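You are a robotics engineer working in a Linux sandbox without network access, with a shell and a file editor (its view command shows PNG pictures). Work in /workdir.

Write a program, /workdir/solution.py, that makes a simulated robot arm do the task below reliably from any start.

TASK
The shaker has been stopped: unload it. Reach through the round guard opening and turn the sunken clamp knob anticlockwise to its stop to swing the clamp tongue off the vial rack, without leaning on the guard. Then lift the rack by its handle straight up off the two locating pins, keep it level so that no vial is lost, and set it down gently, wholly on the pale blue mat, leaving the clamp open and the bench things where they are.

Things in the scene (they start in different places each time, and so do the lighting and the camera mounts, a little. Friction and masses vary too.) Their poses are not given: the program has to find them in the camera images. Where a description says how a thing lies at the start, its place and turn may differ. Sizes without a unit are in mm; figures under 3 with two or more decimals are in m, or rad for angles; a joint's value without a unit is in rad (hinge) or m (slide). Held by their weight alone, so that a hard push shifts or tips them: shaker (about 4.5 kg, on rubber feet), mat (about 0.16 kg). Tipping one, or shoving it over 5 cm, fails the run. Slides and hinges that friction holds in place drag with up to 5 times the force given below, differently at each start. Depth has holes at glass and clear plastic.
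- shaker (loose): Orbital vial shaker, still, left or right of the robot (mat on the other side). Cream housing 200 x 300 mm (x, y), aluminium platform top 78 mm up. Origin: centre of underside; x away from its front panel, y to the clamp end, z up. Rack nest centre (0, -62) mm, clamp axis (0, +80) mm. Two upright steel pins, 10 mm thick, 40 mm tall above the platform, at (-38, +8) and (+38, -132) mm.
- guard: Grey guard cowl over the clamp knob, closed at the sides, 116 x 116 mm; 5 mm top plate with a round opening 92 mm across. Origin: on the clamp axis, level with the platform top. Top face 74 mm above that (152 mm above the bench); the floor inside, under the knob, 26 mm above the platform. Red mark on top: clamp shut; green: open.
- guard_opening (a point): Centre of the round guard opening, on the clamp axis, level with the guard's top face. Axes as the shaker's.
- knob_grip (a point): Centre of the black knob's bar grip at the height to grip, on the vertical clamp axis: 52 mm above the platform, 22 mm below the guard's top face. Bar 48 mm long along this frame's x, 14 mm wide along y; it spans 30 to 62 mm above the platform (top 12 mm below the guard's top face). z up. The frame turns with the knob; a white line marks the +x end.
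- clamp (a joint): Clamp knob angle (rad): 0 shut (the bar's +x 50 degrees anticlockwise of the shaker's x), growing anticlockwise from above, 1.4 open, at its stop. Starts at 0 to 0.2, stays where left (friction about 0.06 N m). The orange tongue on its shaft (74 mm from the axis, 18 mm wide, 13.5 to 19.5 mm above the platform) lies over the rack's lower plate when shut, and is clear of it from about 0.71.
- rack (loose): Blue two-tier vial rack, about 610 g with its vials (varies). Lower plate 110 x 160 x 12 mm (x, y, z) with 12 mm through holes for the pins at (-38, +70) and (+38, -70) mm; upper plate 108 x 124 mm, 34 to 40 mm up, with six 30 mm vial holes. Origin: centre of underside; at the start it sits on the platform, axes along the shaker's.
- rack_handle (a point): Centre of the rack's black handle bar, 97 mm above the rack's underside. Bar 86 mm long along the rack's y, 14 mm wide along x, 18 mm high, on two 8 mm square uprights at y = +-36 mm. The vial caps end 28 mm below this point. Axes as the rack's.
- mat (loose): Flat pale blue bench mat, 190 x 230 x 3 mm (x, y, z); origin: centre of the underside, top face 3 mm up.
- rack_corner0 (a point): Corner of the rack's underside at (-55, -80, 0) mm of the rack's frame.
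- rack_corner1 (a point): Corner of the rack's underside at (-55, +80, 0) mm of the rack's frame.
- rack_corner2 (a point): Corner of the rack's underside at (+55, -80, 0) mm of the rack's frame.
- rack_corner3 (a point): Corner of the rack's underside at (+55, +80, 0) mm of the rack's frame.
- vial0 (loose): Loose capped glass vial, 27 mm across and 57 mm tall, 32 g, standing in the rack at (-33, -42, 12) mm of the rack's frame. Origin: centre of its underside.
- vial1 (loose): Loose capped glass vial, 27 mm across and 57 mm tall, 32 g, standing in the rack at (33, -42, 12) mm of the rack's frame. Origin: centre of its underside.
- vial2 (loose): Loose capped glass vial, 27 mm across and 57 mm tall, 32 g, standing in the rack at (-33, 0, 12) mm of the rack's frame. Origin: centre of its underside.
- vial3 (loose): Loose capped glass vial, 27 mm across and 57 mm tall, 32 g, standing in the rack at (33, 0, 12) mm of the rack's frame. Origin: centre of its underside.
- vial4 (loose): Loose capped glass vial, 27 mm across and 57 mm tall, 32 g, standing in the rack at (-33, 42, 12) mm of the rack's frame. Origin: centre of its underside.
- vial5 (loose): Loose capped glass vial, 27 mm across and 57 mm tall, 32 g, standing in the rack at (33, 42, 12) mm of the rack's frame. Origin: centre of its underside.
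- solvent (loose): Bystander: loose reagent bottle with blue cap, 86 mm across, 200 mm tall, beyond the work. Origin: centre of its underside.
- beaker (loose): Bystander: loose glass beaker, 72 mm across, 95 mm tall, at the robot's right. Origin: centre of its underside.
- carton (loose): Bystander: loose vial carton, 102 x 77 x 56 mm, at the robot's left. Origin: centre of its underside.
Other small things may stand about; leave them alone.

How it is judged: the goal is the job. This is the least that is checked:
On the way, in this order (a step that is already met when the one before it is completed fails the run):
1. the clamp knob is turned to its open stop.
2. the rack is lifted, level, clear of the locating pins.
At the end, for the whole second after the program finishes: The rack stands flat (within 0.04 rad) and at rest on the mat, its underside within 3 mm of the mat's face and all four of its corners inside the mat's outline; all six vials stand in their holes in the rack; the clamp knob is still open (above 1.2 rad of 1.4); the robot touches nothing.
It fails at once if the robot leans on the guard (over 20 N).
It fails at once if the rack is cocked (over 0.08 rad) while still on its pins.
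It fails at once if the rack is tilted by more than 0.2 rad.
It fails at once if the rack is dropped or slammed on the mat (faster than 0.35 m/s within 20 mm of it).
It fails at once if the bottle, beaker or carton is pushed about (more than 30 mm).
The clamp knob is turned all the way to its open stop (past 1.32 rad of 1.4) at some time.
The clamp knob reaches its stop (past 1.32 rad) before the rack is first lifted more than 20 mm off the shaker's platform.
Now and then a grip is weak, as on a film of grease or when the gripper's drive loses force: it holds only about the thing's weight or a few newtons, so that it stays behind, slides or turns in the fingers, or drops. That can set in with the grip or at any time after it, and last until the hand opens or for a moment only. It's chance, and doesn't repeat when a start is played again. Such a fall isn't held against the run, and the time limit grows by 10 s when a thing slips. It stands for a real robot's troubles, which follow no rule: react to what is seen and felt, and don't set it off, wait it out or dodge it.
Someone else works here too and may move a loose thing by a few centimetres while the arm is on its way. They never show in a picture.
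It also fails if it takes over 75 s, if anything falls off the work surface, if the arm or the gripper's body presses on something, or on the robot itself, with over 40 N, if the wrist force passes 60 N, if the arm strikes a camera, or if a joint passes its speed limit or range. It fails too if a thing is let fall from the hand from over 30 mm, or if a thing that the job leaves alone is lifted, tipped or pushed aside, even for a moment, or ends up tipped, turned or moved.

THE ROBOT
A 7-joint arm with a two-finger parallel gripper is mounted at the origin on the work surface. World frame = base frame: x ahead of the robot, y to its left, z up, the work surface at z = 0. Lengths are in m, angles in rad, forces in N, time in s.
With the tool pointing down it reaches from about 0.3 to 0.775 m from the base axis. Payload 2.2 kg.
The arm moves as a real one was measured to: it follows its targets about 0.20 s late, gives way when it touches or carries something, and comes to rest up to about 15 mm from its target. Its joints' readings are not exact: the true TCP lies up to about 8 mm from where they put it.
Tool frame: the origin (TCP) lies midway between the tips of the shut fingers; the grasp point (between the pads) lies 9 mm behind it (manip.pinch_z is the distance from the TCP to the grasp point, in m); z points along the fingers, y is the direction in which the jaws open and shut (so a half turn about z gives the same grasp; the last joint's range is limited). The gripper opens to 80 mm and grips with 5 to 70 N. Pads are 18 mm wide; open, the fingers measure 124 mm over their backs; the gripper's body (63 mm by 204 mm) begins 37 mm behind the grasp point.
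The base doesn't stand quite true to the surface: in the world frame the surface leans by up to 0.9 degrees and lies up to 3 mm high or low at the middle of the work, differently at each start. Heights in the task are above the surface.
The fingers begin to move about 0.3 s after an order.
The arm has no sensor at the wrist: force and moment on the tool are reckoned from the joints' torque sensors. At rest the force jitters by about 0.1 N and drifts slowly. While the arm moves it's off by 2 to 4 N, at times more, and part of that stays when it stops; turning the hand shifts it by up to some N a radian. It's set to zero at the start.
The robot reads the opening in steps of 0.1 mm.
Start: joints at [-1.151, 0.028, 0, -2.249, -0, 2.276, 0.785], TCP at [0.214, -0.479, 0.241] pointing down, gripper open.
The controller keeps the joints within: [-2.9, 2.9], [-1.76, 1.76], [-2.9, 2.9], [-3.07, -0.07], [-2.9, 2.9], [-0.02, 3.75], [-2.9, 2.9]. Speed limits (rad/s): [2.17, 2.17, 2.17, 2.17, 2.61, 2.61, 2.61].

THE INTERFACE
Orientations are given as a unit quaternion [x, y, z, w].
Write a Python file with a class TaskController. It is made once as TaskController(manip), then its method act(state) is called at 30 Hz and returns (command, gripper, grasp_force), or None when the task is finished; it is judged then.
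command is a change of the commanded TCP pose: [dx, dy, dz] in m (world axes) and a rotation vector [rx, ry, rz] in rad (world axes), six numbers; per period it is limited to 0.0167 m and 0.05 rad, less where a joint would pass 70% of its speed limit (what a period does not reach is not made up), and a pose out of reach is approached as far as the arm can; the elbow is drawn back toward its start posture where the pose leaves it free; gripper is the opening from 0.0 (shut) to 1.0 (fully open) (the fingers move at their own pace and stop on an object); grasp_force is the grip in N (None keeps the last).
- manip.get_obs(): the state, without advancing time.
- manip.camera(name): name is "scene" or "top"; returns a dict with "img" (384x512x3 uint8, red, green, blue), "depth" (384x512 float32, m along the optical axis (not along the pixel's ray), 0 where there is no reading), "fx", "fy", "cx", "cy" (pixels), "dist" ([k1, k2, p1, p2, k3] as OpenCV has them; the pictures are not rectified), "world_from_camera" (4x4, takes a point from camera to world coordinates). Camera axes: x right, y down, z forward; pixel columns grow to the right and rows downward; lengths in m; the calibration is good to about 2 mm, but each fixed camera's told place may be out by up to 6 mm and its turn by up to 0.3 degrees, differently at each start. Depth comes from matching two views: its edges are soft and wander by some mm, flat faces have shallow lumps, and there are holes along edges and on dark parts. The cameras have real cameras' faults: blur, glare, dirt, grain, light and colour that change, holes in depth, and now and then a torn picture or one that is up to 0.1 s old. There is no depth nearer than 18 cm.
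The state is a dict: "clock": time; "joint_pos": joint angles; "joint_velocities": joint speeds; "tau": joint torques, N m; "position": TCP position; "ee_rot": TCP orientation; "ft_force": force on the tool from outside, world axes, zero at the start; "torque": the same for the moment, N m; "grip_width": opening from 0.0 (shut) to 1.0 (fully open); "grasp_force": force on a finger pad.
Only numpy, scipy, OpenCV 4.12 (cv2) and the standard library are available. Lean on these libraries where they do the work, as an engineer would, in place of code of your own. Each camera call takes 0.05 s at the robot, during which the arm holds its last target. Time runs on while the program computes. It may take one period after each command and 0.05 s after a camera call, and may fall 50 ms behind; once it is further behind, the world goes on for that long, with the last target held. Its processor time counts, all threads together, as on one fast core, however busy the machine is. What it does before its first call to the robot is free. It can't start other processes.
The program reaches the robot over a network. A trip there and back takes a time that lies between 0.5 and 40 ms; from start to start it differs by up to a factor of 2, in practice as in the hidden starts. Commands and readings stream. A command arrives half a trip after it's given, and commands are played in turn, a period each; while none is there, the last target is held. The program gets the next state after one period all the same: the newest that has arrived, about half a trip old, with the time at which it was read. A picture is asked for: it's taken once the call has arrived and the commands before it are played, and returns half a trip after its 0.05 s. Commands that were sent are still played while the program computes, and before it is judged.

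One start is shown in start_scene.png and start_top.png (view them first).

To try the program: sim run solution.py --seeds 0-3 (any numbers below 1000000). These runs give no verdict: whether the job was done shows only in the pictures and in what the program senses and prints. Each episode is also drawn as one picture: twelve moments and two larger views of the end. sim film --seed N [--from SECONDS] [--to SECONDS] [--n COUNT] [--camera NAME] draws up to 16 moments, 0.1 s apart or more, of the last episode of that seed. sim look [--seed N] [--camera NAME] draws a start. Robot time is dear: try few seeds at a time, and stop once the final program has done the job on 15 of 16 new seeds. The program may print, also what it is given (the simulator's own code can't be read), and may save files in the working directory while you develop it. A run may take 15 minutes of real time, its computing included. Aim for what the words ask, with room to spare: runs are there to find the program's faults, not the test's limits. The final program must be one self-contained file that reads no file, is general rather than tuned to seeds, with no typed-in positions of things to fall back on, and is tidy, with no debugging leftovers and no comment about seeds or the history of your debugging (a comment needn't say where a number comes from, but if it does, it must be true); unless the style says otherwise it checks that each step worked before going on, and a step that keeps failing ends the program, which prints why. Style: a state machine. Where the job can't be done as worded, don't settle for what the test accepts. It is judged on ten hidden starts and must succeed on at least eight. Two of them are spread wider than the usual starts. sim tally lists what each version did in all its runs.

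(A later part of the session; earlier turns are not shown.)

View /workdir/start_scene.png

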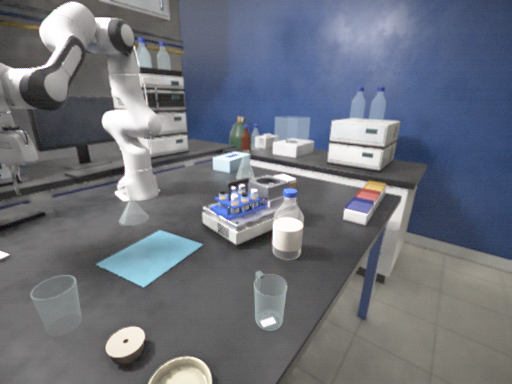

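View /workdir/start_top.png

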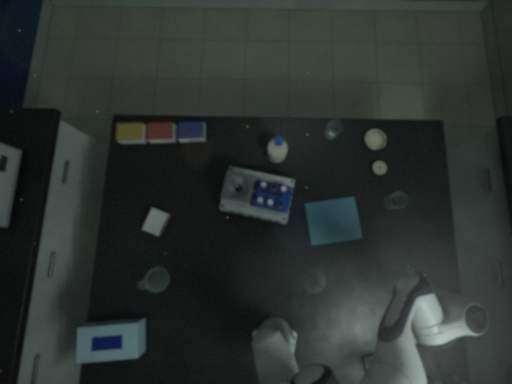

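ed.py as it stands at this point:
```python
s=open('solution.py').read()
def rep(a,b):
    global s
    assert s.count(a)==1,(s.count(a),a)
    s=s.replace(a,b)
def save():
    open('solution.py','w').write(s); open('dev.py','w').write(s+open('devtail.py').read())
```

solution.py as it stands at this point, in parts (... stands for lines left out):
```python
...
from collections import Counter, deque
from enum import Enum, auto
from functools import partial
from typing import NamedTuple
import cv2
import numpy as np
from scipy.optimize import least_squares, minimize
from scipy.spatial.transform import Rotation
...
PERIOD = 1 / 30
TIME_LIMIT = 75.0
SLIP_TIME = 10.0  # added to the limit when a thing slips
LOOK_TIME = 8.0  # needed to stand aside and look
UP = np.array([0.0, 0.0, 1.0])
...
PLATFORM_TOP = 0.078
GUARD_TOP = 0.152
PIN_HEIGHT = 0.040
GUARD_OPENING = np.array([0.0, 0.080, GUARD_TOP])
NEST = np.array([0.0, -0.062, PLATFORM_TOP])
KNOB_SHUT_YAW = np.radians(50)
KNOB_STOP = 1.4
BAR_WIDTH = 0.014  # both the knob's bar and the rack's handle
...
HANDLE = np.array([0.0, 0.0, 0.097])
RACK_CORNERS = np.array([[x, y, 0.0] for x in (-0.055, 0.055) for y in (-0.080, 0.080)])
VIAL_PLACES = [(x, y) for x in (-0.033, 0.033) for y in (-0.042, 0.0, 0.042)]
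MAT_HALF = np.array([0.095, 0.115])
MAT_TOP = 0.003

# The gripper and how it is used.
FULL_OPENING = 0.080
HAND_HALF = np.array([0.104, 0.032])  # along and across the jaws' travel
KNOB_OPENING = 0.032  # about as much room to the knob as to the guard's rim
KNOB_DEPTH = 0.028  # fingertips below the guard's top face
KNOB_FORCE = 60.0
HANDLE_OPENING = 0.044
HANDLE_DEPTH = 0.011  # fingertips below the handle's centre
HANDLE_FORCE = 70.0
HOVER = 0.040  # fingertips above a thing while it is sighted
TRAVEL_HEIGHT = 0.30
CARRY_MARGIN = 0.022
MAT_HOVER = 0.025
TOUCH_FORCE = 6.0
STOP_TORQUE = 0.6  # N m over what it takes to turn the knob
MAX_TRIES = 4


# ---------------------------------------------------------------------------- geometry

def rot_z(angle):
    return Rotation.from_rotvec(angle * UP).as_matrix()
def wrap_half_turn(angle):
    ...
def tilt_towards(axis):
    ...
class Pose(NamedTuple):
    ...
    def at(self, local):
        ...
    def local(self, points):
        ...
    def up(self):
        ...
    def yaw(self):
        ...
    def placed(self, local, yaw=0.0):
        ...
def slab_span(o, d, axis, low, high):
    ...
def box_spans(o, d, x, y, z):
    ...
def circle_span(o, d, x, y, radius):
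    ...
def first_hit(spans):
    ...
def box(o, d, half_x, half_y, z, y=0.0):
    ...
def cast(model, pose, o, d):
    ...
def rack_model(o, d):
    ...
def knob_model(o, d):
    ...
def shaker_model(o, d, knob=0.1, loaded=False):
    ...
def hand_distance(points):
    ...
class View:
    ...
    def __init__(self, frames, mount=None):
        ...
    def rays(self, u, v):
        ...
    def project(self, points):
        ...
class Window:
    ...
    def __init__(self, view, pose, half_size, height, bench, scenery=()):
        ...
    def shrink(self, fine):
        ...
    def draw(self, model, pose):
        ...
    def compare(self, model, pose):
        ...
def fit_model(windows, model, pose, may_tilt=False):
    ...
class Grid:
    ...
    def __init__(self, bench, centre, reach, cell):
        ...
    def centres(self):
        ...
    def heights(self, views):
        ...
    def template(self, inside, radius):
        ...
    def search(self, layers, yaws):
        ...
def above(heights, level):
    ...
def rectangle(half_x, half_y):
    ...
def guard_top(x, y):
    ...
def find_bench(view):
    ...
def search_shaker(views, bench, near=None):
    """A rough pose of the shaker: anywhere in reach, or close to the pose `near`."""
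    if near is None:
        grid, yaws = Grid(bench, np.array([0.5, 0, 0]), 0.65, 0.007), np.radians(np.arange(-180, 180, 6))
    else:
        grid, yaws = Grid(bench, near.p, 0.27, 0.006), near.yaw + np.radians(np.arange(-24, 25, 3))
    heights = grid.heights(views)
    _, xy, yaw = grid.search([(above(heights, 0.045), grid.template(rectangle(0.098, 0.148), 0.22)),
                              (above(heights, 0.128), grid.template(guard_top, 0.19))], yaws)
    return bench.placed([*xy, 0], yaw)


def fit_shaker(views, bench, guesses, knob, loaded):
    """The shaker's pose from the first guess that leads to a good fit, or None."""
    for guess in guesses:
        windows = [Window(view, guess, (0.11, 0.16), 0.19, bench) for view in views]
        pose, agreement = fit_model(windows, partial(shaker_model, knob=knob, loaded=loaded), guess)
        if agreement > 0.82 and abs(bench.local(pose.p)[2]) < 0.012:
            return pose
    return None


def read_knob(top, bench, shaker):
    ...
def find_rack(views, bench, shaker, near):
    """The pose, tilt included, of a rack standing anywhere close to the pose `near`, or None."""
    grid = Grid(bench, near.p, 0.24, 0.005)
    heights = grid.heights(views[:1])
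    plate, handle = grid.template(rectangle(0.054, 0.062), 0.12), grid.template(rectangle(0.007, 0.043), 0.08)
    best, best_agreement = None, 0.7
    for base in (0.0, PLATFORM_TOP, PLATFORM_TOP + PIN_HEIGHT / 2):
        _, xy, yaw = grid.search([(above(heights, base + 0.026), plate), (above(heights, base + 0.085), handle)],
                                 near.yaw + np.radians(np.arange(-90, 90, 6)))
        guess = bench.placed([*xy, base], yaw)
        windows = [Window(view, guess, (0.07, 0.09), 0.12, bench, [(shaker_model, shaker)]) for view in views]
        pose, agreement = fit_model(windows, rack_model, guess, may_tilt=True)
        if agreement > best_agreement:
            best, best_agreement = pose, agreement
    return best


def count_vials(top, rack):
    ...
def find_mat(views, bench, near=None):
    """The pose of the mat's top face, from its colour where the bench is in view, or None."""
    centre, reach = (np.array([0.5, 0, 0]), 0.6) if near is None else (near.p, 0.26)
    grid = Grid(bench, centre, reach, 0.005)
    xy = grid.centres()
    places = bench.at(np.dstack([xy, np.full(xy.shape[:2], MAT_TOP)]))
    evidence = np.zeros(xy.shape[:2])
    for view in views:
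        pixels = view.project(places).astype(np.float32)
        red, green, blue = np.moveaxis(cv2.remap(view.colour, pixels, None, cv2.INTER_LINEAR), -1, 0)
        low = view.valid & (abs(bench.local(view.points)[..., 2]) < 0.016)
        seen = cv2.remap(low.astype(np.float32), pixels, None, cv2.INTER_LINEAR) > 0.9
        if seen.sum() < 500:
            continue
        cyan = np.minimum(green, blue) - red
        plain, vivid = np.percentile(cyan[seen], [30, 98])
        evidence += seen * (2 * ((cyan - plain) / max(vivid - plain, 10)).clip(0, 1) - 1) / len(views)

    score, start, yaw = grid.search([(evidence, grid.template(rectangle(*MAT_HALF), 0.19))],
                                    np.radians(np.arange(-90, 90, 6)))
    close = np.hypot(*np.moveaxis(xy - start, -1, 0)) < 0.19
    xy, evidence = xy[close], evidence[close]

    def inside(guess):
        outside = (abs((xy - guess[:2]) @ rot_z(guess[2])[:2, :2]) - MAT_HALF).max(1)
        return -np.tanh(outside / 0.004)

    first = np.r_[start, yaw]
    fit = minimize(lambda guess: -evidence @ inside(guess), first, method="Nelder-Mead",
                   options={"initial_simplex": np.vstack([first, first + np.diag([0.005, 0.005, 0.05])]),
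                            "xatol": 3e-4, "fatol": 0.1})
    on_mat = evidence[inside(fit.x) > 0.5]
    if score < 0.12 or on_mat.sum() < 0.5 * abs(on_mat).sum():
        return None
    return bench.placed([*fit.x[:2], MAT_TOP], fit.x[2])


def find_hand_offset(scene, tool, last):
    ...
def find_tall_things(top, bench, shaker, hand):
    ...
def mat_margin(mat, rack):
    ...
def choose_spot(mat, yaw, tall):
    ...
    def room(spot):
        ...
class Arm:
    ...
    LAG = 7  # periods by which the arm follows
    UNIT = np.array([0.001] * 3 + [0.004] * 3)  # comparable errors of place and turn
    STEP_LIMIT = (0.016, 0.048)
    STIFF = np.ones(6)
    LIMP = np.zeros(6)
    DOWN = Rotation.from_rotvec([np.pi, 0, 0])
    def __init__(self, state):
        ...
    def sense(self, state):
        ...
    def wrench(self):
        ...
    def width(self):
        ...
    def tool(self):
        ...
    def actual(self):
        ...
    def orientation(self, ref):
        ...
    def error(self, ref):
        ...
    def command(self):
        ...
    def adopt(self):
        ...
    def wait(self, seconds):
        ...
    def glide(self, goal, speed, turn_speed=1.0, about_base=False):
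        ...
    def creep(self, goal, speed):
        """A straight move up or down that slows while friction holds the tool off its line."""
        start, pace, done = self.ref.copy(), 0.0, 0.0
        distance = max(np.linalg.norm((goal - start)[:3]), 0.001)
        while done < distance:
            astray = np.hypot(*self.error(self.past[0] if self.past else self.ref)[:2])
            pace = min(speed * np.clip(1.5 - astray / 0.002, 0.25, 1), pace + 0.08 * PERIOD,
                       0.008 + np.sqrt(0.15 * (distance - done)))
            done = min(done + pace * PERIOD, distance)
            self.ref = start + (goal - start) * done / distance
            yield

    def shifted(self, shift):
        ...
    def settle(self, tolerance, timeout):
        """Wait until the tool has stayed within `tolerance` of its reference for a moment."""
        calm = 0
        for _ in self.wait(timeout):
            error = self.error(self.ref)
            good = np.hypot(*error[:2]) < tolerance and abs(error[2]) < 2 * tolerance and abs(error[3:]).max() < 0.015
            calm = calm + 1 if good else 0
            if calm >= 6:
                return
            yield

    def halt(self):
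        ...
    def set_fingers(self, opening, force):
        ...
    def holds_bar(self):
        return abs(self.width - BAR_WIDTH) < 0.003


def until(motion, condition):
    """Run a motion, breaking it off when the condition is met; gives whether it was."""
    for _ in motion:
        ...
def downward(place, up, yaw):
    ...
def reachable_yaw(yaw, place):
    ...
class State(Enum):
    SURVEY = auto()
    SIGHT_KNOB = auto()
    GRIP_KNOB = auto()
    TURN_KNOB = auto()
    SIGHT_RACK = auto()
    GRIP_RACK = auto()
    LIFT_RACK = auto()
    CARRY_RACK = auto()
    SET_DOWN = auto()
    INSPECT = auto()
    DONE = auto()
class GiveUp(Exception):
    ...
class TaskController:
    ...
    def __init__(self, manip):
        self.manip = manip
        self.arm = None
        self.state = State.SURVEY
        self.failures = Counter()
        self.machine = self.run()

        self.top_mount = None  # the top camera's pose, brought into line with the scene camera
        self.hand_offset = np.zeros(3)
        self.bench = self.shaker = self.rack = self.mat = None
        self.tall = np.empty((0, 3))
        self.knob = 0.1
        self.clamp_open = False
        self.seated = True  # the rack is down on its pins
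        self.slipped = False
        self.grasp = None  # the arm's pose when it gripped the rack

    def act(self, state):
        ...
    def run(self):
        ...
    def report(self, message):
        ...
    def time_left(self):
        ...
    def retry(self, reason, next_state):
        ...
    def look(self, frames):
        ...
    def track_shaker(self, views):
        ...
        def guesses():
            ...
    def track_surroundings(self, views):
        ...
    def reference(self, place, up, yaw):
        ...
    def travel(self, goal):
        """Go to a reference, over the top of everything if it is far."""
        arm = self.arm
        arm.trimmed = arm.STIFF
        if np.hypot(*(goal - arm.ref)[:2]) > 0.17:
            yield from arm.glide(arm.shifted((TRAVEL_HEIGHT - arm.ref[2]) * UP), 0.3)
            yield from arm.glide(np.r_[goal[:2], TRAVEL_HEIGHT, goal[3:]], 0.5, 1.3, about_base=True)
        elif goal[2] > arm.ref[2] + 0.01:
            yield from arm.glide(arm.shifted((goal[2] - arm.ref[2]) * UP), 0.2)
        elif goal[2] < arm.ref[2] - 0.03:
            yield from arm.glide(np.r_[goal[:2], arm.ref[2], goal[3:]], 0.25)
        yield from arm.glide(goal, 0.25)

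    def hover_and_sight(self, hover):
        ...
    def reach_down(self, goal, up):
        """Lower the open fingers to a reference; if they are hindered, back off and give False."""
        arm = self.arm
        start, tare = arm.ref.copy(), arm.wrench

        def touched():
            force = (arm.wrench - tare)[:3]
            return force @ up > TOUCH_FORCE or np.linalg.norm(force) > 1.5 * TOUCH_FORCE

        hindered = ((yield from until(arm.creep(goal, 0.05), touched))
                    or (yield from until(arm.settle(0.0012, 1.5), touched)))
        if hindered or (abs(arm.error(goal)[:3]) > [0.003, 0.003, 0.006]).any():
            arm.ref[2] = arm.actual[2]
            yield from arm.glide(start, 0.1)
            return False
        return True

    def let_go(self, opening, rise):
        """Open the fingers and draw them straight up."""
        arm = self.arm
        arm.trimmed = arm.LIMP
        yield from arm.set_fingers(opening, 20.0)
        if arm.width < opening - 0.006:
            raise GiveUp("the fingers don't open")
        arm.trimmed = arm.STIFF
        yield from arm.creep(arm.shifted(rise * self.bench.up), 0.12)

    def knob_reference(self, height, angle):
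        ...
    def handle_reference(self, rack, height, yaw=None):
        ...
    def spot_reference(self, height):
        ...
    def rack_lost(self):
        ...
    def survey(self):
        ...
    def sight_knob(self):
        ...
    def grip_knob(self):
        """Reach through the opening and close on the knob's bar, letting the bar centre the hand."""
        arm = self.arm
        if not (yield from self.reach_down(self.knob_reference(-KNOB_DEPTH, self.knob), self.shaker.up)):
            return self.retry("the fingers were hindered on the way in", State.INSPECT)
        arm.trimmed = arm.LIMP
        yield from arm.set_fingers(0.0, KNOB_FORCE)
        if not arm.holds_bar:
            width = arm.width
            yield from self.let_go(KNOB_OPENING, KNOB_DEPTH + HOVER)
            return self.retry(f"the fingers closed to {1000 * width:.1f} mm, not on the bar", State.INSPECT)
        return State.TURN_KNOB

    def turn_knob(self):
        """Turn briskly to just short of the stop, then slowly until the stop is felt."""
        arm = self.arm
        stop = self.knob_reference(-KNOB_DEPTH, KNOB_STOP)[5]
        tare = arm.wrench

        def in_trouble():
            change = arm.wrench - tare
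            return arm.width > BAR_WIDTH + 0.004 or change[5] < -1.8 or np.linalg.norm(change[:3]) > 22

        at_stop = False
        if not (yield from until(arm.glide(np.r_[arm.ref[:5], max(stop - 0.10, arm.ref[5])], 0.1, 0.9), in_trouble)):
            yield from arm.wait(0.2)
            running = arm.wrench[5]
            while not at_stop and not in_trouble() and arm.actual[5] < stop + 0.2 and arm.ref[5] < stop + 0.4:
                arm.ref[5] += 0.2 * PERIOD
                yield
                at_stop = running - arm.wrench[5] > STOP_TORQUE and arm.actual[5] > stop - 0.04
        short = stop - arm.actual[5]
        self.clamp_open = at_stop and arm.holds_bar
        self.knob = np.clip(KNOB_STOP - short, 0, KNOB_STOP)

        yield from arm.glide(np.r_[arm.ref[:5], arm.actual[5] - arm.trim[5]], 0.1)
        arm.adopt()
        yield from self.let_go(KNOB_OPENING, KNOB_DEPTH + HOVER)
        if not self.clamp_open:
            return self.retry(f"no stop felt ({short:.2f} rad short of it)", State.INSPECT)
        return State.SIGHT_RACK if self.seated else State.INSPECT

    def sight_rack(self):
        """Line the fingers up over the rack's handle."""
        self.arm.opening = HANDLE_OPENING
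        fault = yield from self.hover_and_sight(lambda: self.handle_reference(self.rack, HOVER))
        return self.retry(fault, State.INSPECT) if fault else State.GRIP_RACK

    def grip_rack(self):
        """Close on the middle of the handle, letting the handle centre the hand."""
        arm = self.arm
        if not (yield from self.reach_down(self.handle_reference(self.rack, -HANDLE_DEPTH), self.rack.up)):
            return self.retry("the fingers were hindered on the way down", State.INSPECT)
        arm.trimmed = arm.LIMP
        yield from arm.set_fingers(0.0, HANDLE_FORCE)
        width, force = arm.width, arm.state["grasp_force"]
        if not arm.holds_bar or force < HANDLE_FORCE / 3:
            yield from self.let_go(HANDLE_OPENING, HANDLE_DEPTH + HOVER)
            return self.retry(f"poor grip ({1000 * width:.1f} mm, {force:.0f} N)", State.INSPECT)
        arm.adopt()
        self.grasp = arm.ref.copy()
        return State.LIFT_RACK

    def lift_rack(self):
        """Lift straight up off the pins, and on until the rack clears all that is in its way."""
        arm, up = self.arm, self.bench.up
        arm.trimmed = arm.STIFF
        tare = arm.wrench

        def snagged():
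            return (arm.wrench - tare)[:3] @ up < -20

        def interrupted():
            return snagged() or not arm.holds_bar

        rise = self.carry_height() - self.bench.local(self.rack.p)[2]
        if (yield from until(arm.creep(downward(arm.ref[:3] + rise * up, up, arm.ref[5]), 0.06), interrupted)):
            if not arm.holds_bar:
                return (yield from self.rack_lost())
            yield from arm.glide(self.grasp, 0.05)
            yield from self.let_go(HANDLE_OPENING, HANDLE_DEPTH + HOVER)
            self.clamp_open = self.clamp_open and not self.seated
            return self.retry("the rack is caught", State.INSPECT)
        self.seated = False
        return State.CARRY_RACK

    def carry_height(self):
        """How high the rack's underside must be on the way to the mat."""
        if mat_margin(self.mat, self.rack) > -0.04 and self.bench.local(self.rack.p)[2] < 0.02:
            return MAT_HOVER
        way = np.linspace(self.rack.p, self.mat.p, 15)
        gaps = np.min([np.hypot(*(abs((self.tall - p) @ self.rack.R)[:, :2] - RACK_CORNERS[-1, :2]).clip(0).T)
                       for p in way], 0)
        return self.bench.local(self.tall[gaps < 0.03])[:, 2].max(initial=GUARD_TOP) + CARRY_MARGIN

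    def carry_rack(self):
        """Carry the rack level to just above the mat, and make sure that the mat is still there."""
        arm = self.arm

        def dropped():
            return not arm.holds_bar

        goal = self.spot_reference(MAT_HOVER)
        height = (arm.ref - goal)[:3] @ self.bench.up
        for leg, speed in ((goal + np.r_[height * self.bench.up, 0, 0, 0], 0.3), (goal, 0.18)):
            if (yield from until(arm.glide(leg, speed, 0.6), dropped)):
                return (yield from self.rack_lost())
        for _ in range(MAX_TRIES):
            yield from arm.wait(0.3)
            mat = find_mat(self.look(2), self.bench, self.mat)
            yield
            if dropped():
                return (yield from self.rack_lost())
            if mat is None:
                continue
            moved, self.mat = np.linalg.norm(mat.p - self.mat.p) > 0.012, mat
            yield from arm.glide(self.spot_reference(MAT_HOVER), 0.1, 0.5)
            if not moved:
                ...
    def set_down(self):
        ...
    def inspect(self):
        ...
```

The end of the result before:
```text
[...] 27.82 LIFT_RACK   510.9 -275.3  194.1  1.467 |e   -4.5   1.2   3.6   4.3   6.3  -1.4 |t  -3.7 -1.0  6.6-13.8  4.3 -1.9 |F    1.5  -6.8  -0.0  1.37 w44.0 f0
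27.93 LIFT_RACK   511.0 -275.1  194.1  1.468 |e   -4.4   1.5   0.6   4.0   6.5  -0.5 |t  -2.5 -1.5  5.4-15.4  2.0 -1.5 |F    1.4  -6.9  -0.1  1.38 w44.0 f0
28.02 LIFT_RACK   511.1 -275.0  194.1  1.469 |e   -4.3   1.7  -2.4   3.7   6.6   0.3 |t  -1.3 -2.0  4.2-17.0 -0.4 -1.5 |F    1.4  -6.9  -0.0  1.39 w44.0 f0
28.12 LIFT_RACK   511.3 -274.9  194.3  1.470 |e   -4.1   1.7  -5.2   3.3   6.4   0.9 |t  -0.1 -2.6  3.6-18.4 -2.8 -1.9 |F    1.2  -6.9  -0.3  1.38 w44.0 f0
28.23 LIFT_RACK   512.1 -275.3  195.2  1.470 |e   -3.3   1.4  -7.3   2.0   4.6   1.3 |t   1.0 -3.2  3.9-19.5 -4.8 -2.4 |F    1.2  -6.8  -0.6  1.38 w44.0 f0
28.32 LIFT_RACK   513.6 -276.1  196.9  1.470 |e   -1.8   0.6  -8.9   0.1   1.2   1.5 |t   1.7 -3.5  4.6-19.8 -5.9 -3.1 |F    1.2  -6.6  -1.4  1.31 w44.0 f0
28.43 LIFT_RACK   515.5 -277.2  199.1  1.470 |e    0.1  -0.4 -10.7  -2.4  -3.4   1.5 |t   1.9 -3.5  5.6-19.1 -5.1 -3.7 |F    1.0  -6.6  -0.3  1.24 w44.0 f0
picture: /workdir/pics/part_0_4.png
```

```bash
cd /workdir; cat > replay.py <<'E'
import pickle,numpy as np
import solution as S
def mk(d):
    T=np.eye(4);T[:3,:3]=d['R'];T[:3,3]=d['p'];K=d['K']
    return S.View([dict(fx=K[0,0],fy=K[1,1],cx=K[0,2],cy=K[1,2],dist=d['dist'],world_from_camera=T,img=d['img'],depth=d['depth'].astype(np.float32)/1e4)])
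def load(f):
    log,frames,v=pickle.load(open(f,'rb'))
    v={k:(S.Pose(*x) if isinstance(x,tuple) else x) for k,x in v.items()}
    return log,frames,v
E
cat > t9.py <<'E'
from replay import *
from solution import *
import glob
ims=[]
old=Grid.search
def s(self,layers,yaws):
    r=old(self,layers,yaws);ims.append(cv2.resize(np.clip(128+127*layers[0][0],0,255).astype(np.uint8),(300,300)));s.r=r[0];return r
Grid.search=s
for f in sorted(glob.glob('data/r*.pkl')):
    log,frames,v=load(f)
    for name,st,ds in frames:
        if name=='CARRY_RACK':
            m=find_mat([mk(d) for d in ds],v['bench'],v['mat']);print(f,round(s.r,2),m and ((v['mat'].local(m.p)*1e3).round(1),round(m.yaw-v['mat'].yaw,3)))
ims=ims[:18]
while len(ims)%6: ims.append(ims[0]*0)
cv2.imwrite('o.png',np.vstack([np.hstack(ims[i:i+6]) for i in range(0,len(ims),6)]))
E
python3 t9.py
```

View /workdir/o.png

View /workdir/pics/part_0_4.png

```text
data/r423_-299.pkl 0.2 (array([-0.9, -5.4,  0. ]), np.float64(-0.022))
data/r428_-291.pkl 0.2 (array([-0.9, -1.1, -0. ]), np.float64(0.01))
data/r428_-291.pkl 0.2 (array([ 1.4, -8.4, -0. ]), np.float64(-1.358))
data/r453_-258.pkl 0.27 (array([ 1.9, -2.9,  0. ]), np.float64(-0.016))
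data/r496_199.pkl 0.23 (array([ 2.4, -0.7,  0. ]), np.float64(0.0))
data/r500_141.pkl 0.25 (array([-0.2, -0.9, -0. ]), np.float64(0.004))
data/r519_-212.pkl 0.16 (array([0.9, 0.2, 0. ]), np.float64(0.018))
data/r530_209.pkl 0.26 (array([ 0.2,  1.1, -0. ]), np.float64(0.006))
data/r530_209.pkl 0.22 (array([ 1.1,  4. , -0. ]), np.float64(-0.011))
data/r598_116.pkl 0.18 (array([3.4, 0.3, 0. ]), np.float64(-0.02))
data/r616_202.pkl 0.24 (array([ 1.5, -0.9, -0. ]), np.float64(-0.004))
data/r627_142.pkl 0.21 (array([5. , 1.2, 0. ]), np.float64(-0.003))
```

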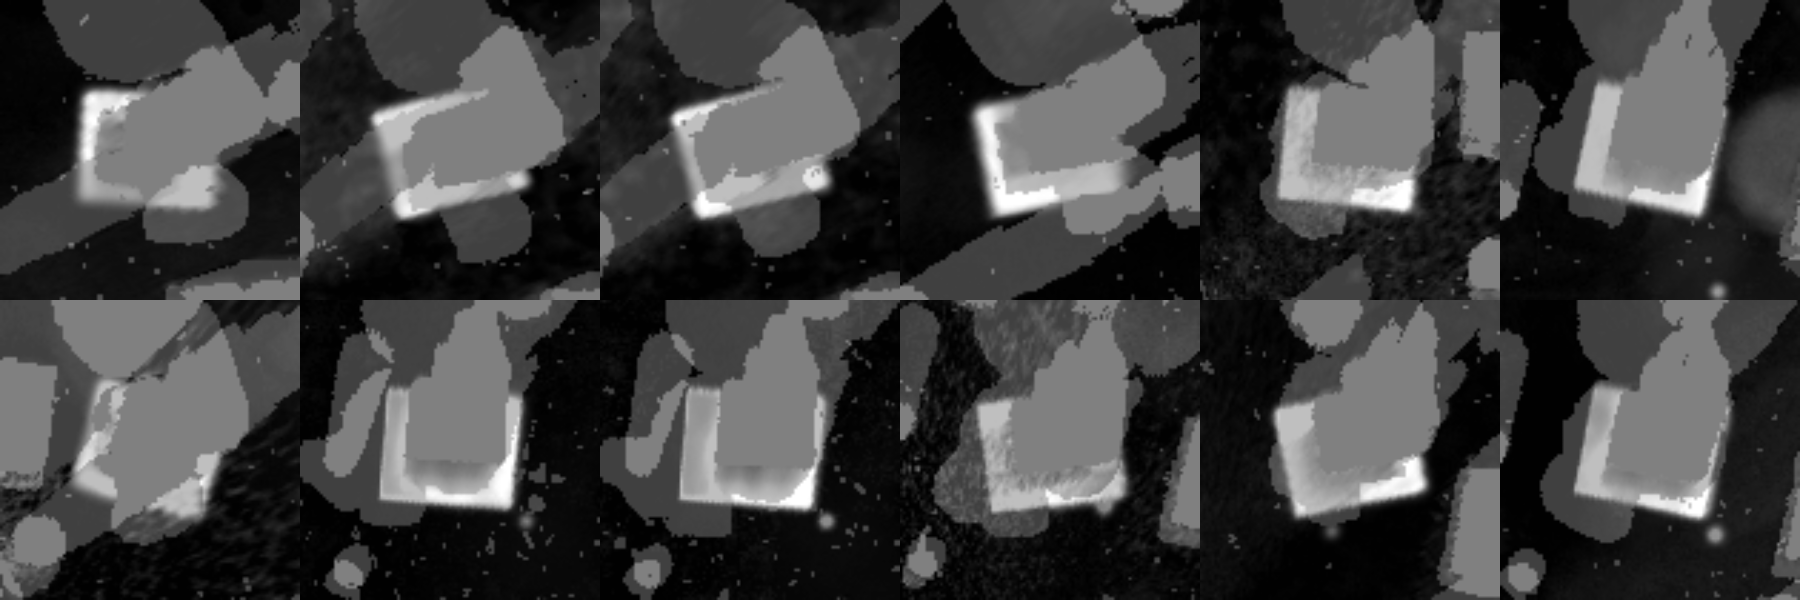

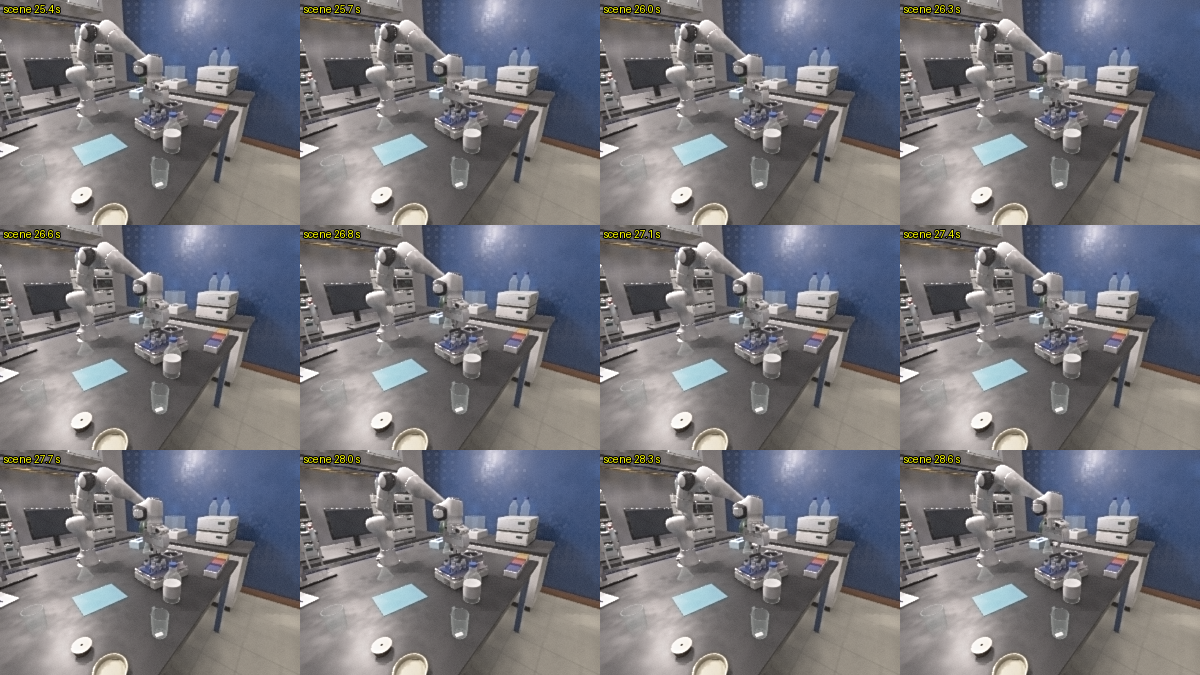

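```bash
cd /workdir; python3 - <<'E'
from ed import *
rep('''    centre, reach = (np.array([0.5, 0, 0]), 0.6) if near is None else (near.p, 0.26)
    grid = Grid(bench, centre, reach, 0.005)
''','''    if near is None:
        grid, yaws = Grid(bench, np.array([0.5, 0, 0]), 0.6, 0.005), np.radians(np.arange(-90, 90, 6))
    else:
        grid, yaws = Grid(bench, near.p, 0.26, 0.005), near.yaw + np.radians(np.arange(-24, 25, 4))
''')
rep('''0.19))],
                                    np.radians(np.arange(-90, 90, 6)))''','''0.19))], yaws)''')
rep("if score < 0.12 or on_mat.sum() < 0.5 * abs(on_mat).sum():","if score < 0.08 or on_mat.sum() < max(0.4 * abs(on_mat).sum(), 25):")
rep('''    """The shaker's pose from the first guess that leads to a good fit, or None."""
''','''    """The shaker's pose from the guess that leads to the best fit, or None if none fits."""
    best, best_agreement = None, 0.72
''')
rep('''        if agreement > 0.82 and abs(bench.local(pose.p)[2]) < 0.012:
            return pose
    return None
''','''        if agreement > best_agreement and abs(bench.local(pose.p)[2]) < 0.012:
            best, best_agreement = pose, agreement
        if best_agreement > 0.9:
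            break
    return best
''')
rep("best, best_agreement = None, 0.7\n","best, best_agreement = None, 0.75\n")
rep("MAX_TRIES = 4","MAX_TRIES = 6")
rep("MAT_HOVER = 0.025","MAT_HOVER = 0.028")
rep("abs(error[2]) < 2 * tolerance","abs(error[2]) < 0.004")
rep("distance = max(np.linalg.norm((goal - start)[:3]), 0.001)","distance = max(np.linalg.norm((goal - start) * [1, 1, 1, 0.1, 0.1, 0.1]), 0.001)")
rep('''        start, tare = arm.ref.copy(), arm.wrench

        def touched():''','''        arm.trimmed = arm.STIFF
        tare = arm.wrench

        def touched():''')
rep('''            arm.ref[2] = arm.actual[2]
            yield from arm.glide(start, 0.1)
''','''            arm.ref[2] = arm.actual[2]
            yield from arm.creep(goal + np.r_[(KNOB_DEPTH + HOVER) * up, 0, 0, 0], 0.1)
''')
rep('''    def let_go(self, opening, rise):
        """Open the fingers and draw them straight up."""
''','''    def let_go(self, opening, rise=0.0):
        """Open the fingers and draw them straight up."""
''')
rep('''        yield from arm.creep(arm.shifted(rise * self.bench.up), 0.12)
''','''        if rise:
            yield from arm.creep(arm.shifted(rise * self.bench.up), 0.12)
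''')
rep('''        self.knob = np.clip(KNOB_STOP - short, 0, KNOB_STOP)
''','''        pried = (arm.width - BAR_WIDTH) / PAD_WIDTH
        self.knob = np.clip(KNOB_STOP - short - pried, 0, KNOB_STOP)
''')
rep("HAND_HALF =","PAD_WIDTH = 0.018\nHAND_HALF =")
rep('''        yield from self.let_go(KNOB_OPENING, KNOB_DEPTH + HOVER)
        if not self.clamp_open:
''','''        if pried > 0.15:
            yield from self.let_go(KNOB_OPENING)
            return self.retry("the knob pried the fingers apart", State.GRIP_KNOB)
        yield from self.let_go(KNOB_OPENING, KNOB_DEPTH + HOVER)
        if not self.clamp_open:
''')
a=s.index('        width, force = arm.width, arm.state["grasp_force"]');b=s.index('    def carry_height')
rep(s[a:b],'''        if not arm.holds_bar:
            width = arm.width
            yield from self.let_go(HANDLE_OPENING, HANDLE_DEPTH + HOVER)
            return self.retry(f"the fingers closed to {1000 * width:.1f} mm, not on the handle", State.INSPECT)
        arm.adopt()
        return State.LIFT_RACK

    def lift_rack(self):
        """Lift straight up off the pins, and on until the rack clears all that is in its way."""
        arm, up = self.arm, self.bench.up
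        arm.trimmed = arm.STIFF
        grasp, tare = arm.ref.copy(), arm.wrench

        def load():
            return (tare - arm.wrench)[:3] @ up

        def can_go_back():
            return (arm.actual - grasp)[:3] @ up < PIN_HEIGHT - 0.014

        def interrupted():
            return load() > SNAG_FORCE or not arm.holds_bar or (arm.grip_is_weak and can_go_back())

        rise = self.carry_height() - self.bench.local(self.rack.p)[2]
        if not (yield from until(arm.creep(downward(grasp[:3] + rise * up, up, grasp[5]), 0.06), interrupted)):
            self.seated = False
            return State.CARRY_RACK

        snagged = load() > SNAG_FORCE
        if not snagged and not (can_go_back() and (self.seated or arm.holds_bar)):
            return (yield from self.rack_lost())
        arm.adopt()
        arm.trim[2] = min(arm.trim[2], 0.015)  # stop pulling upward
        yield from until(arm.creep(grasp, 0.04), lambda: load() < -TOUCH_FORCE or not arm.holds_bar)
        yield from until(arm.wait(0.5), lambda: load() > -TOUCH_FORCE and (arm.actual - grasp)[:3] @ up < 0.003)
        if snagged:
            yield from self.let_go(HANDLE_OPENING, HANDLE_DEPTH + HOVER)
            self.clamp_open = self.clamp_open and not self.seated
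            return self.retry("the rack is caught", State.INSPECT)
        yield from self.let_go(HANDLE_OPENING)
        return self.retry("the grip went weak", State.GRIP_RACK)

''')
rep("        self.grasp = None  # the arm's pose when it gripped the rack\n","")
rep("STOP_TORQUE =","SNAG_FORCE = 20.0\nSTOP_TORQUE =")
rep('''        return abs(self.width - BAR_WIDTH) < 0.003
''','''        return abs(self.width - BAR_WIDTH) < 0.003

    @property
    def grip_is_weak(self):
        return self.state["grasp_force"] < 0.7 * self.grip_force
''')
save()
E
grep -n "arm.adopt()" solution.py
```

```text
929:        arm.adopt()
955:        arm.adopt()
981:        arm.adopt()
1044:        arm.adopt()
```

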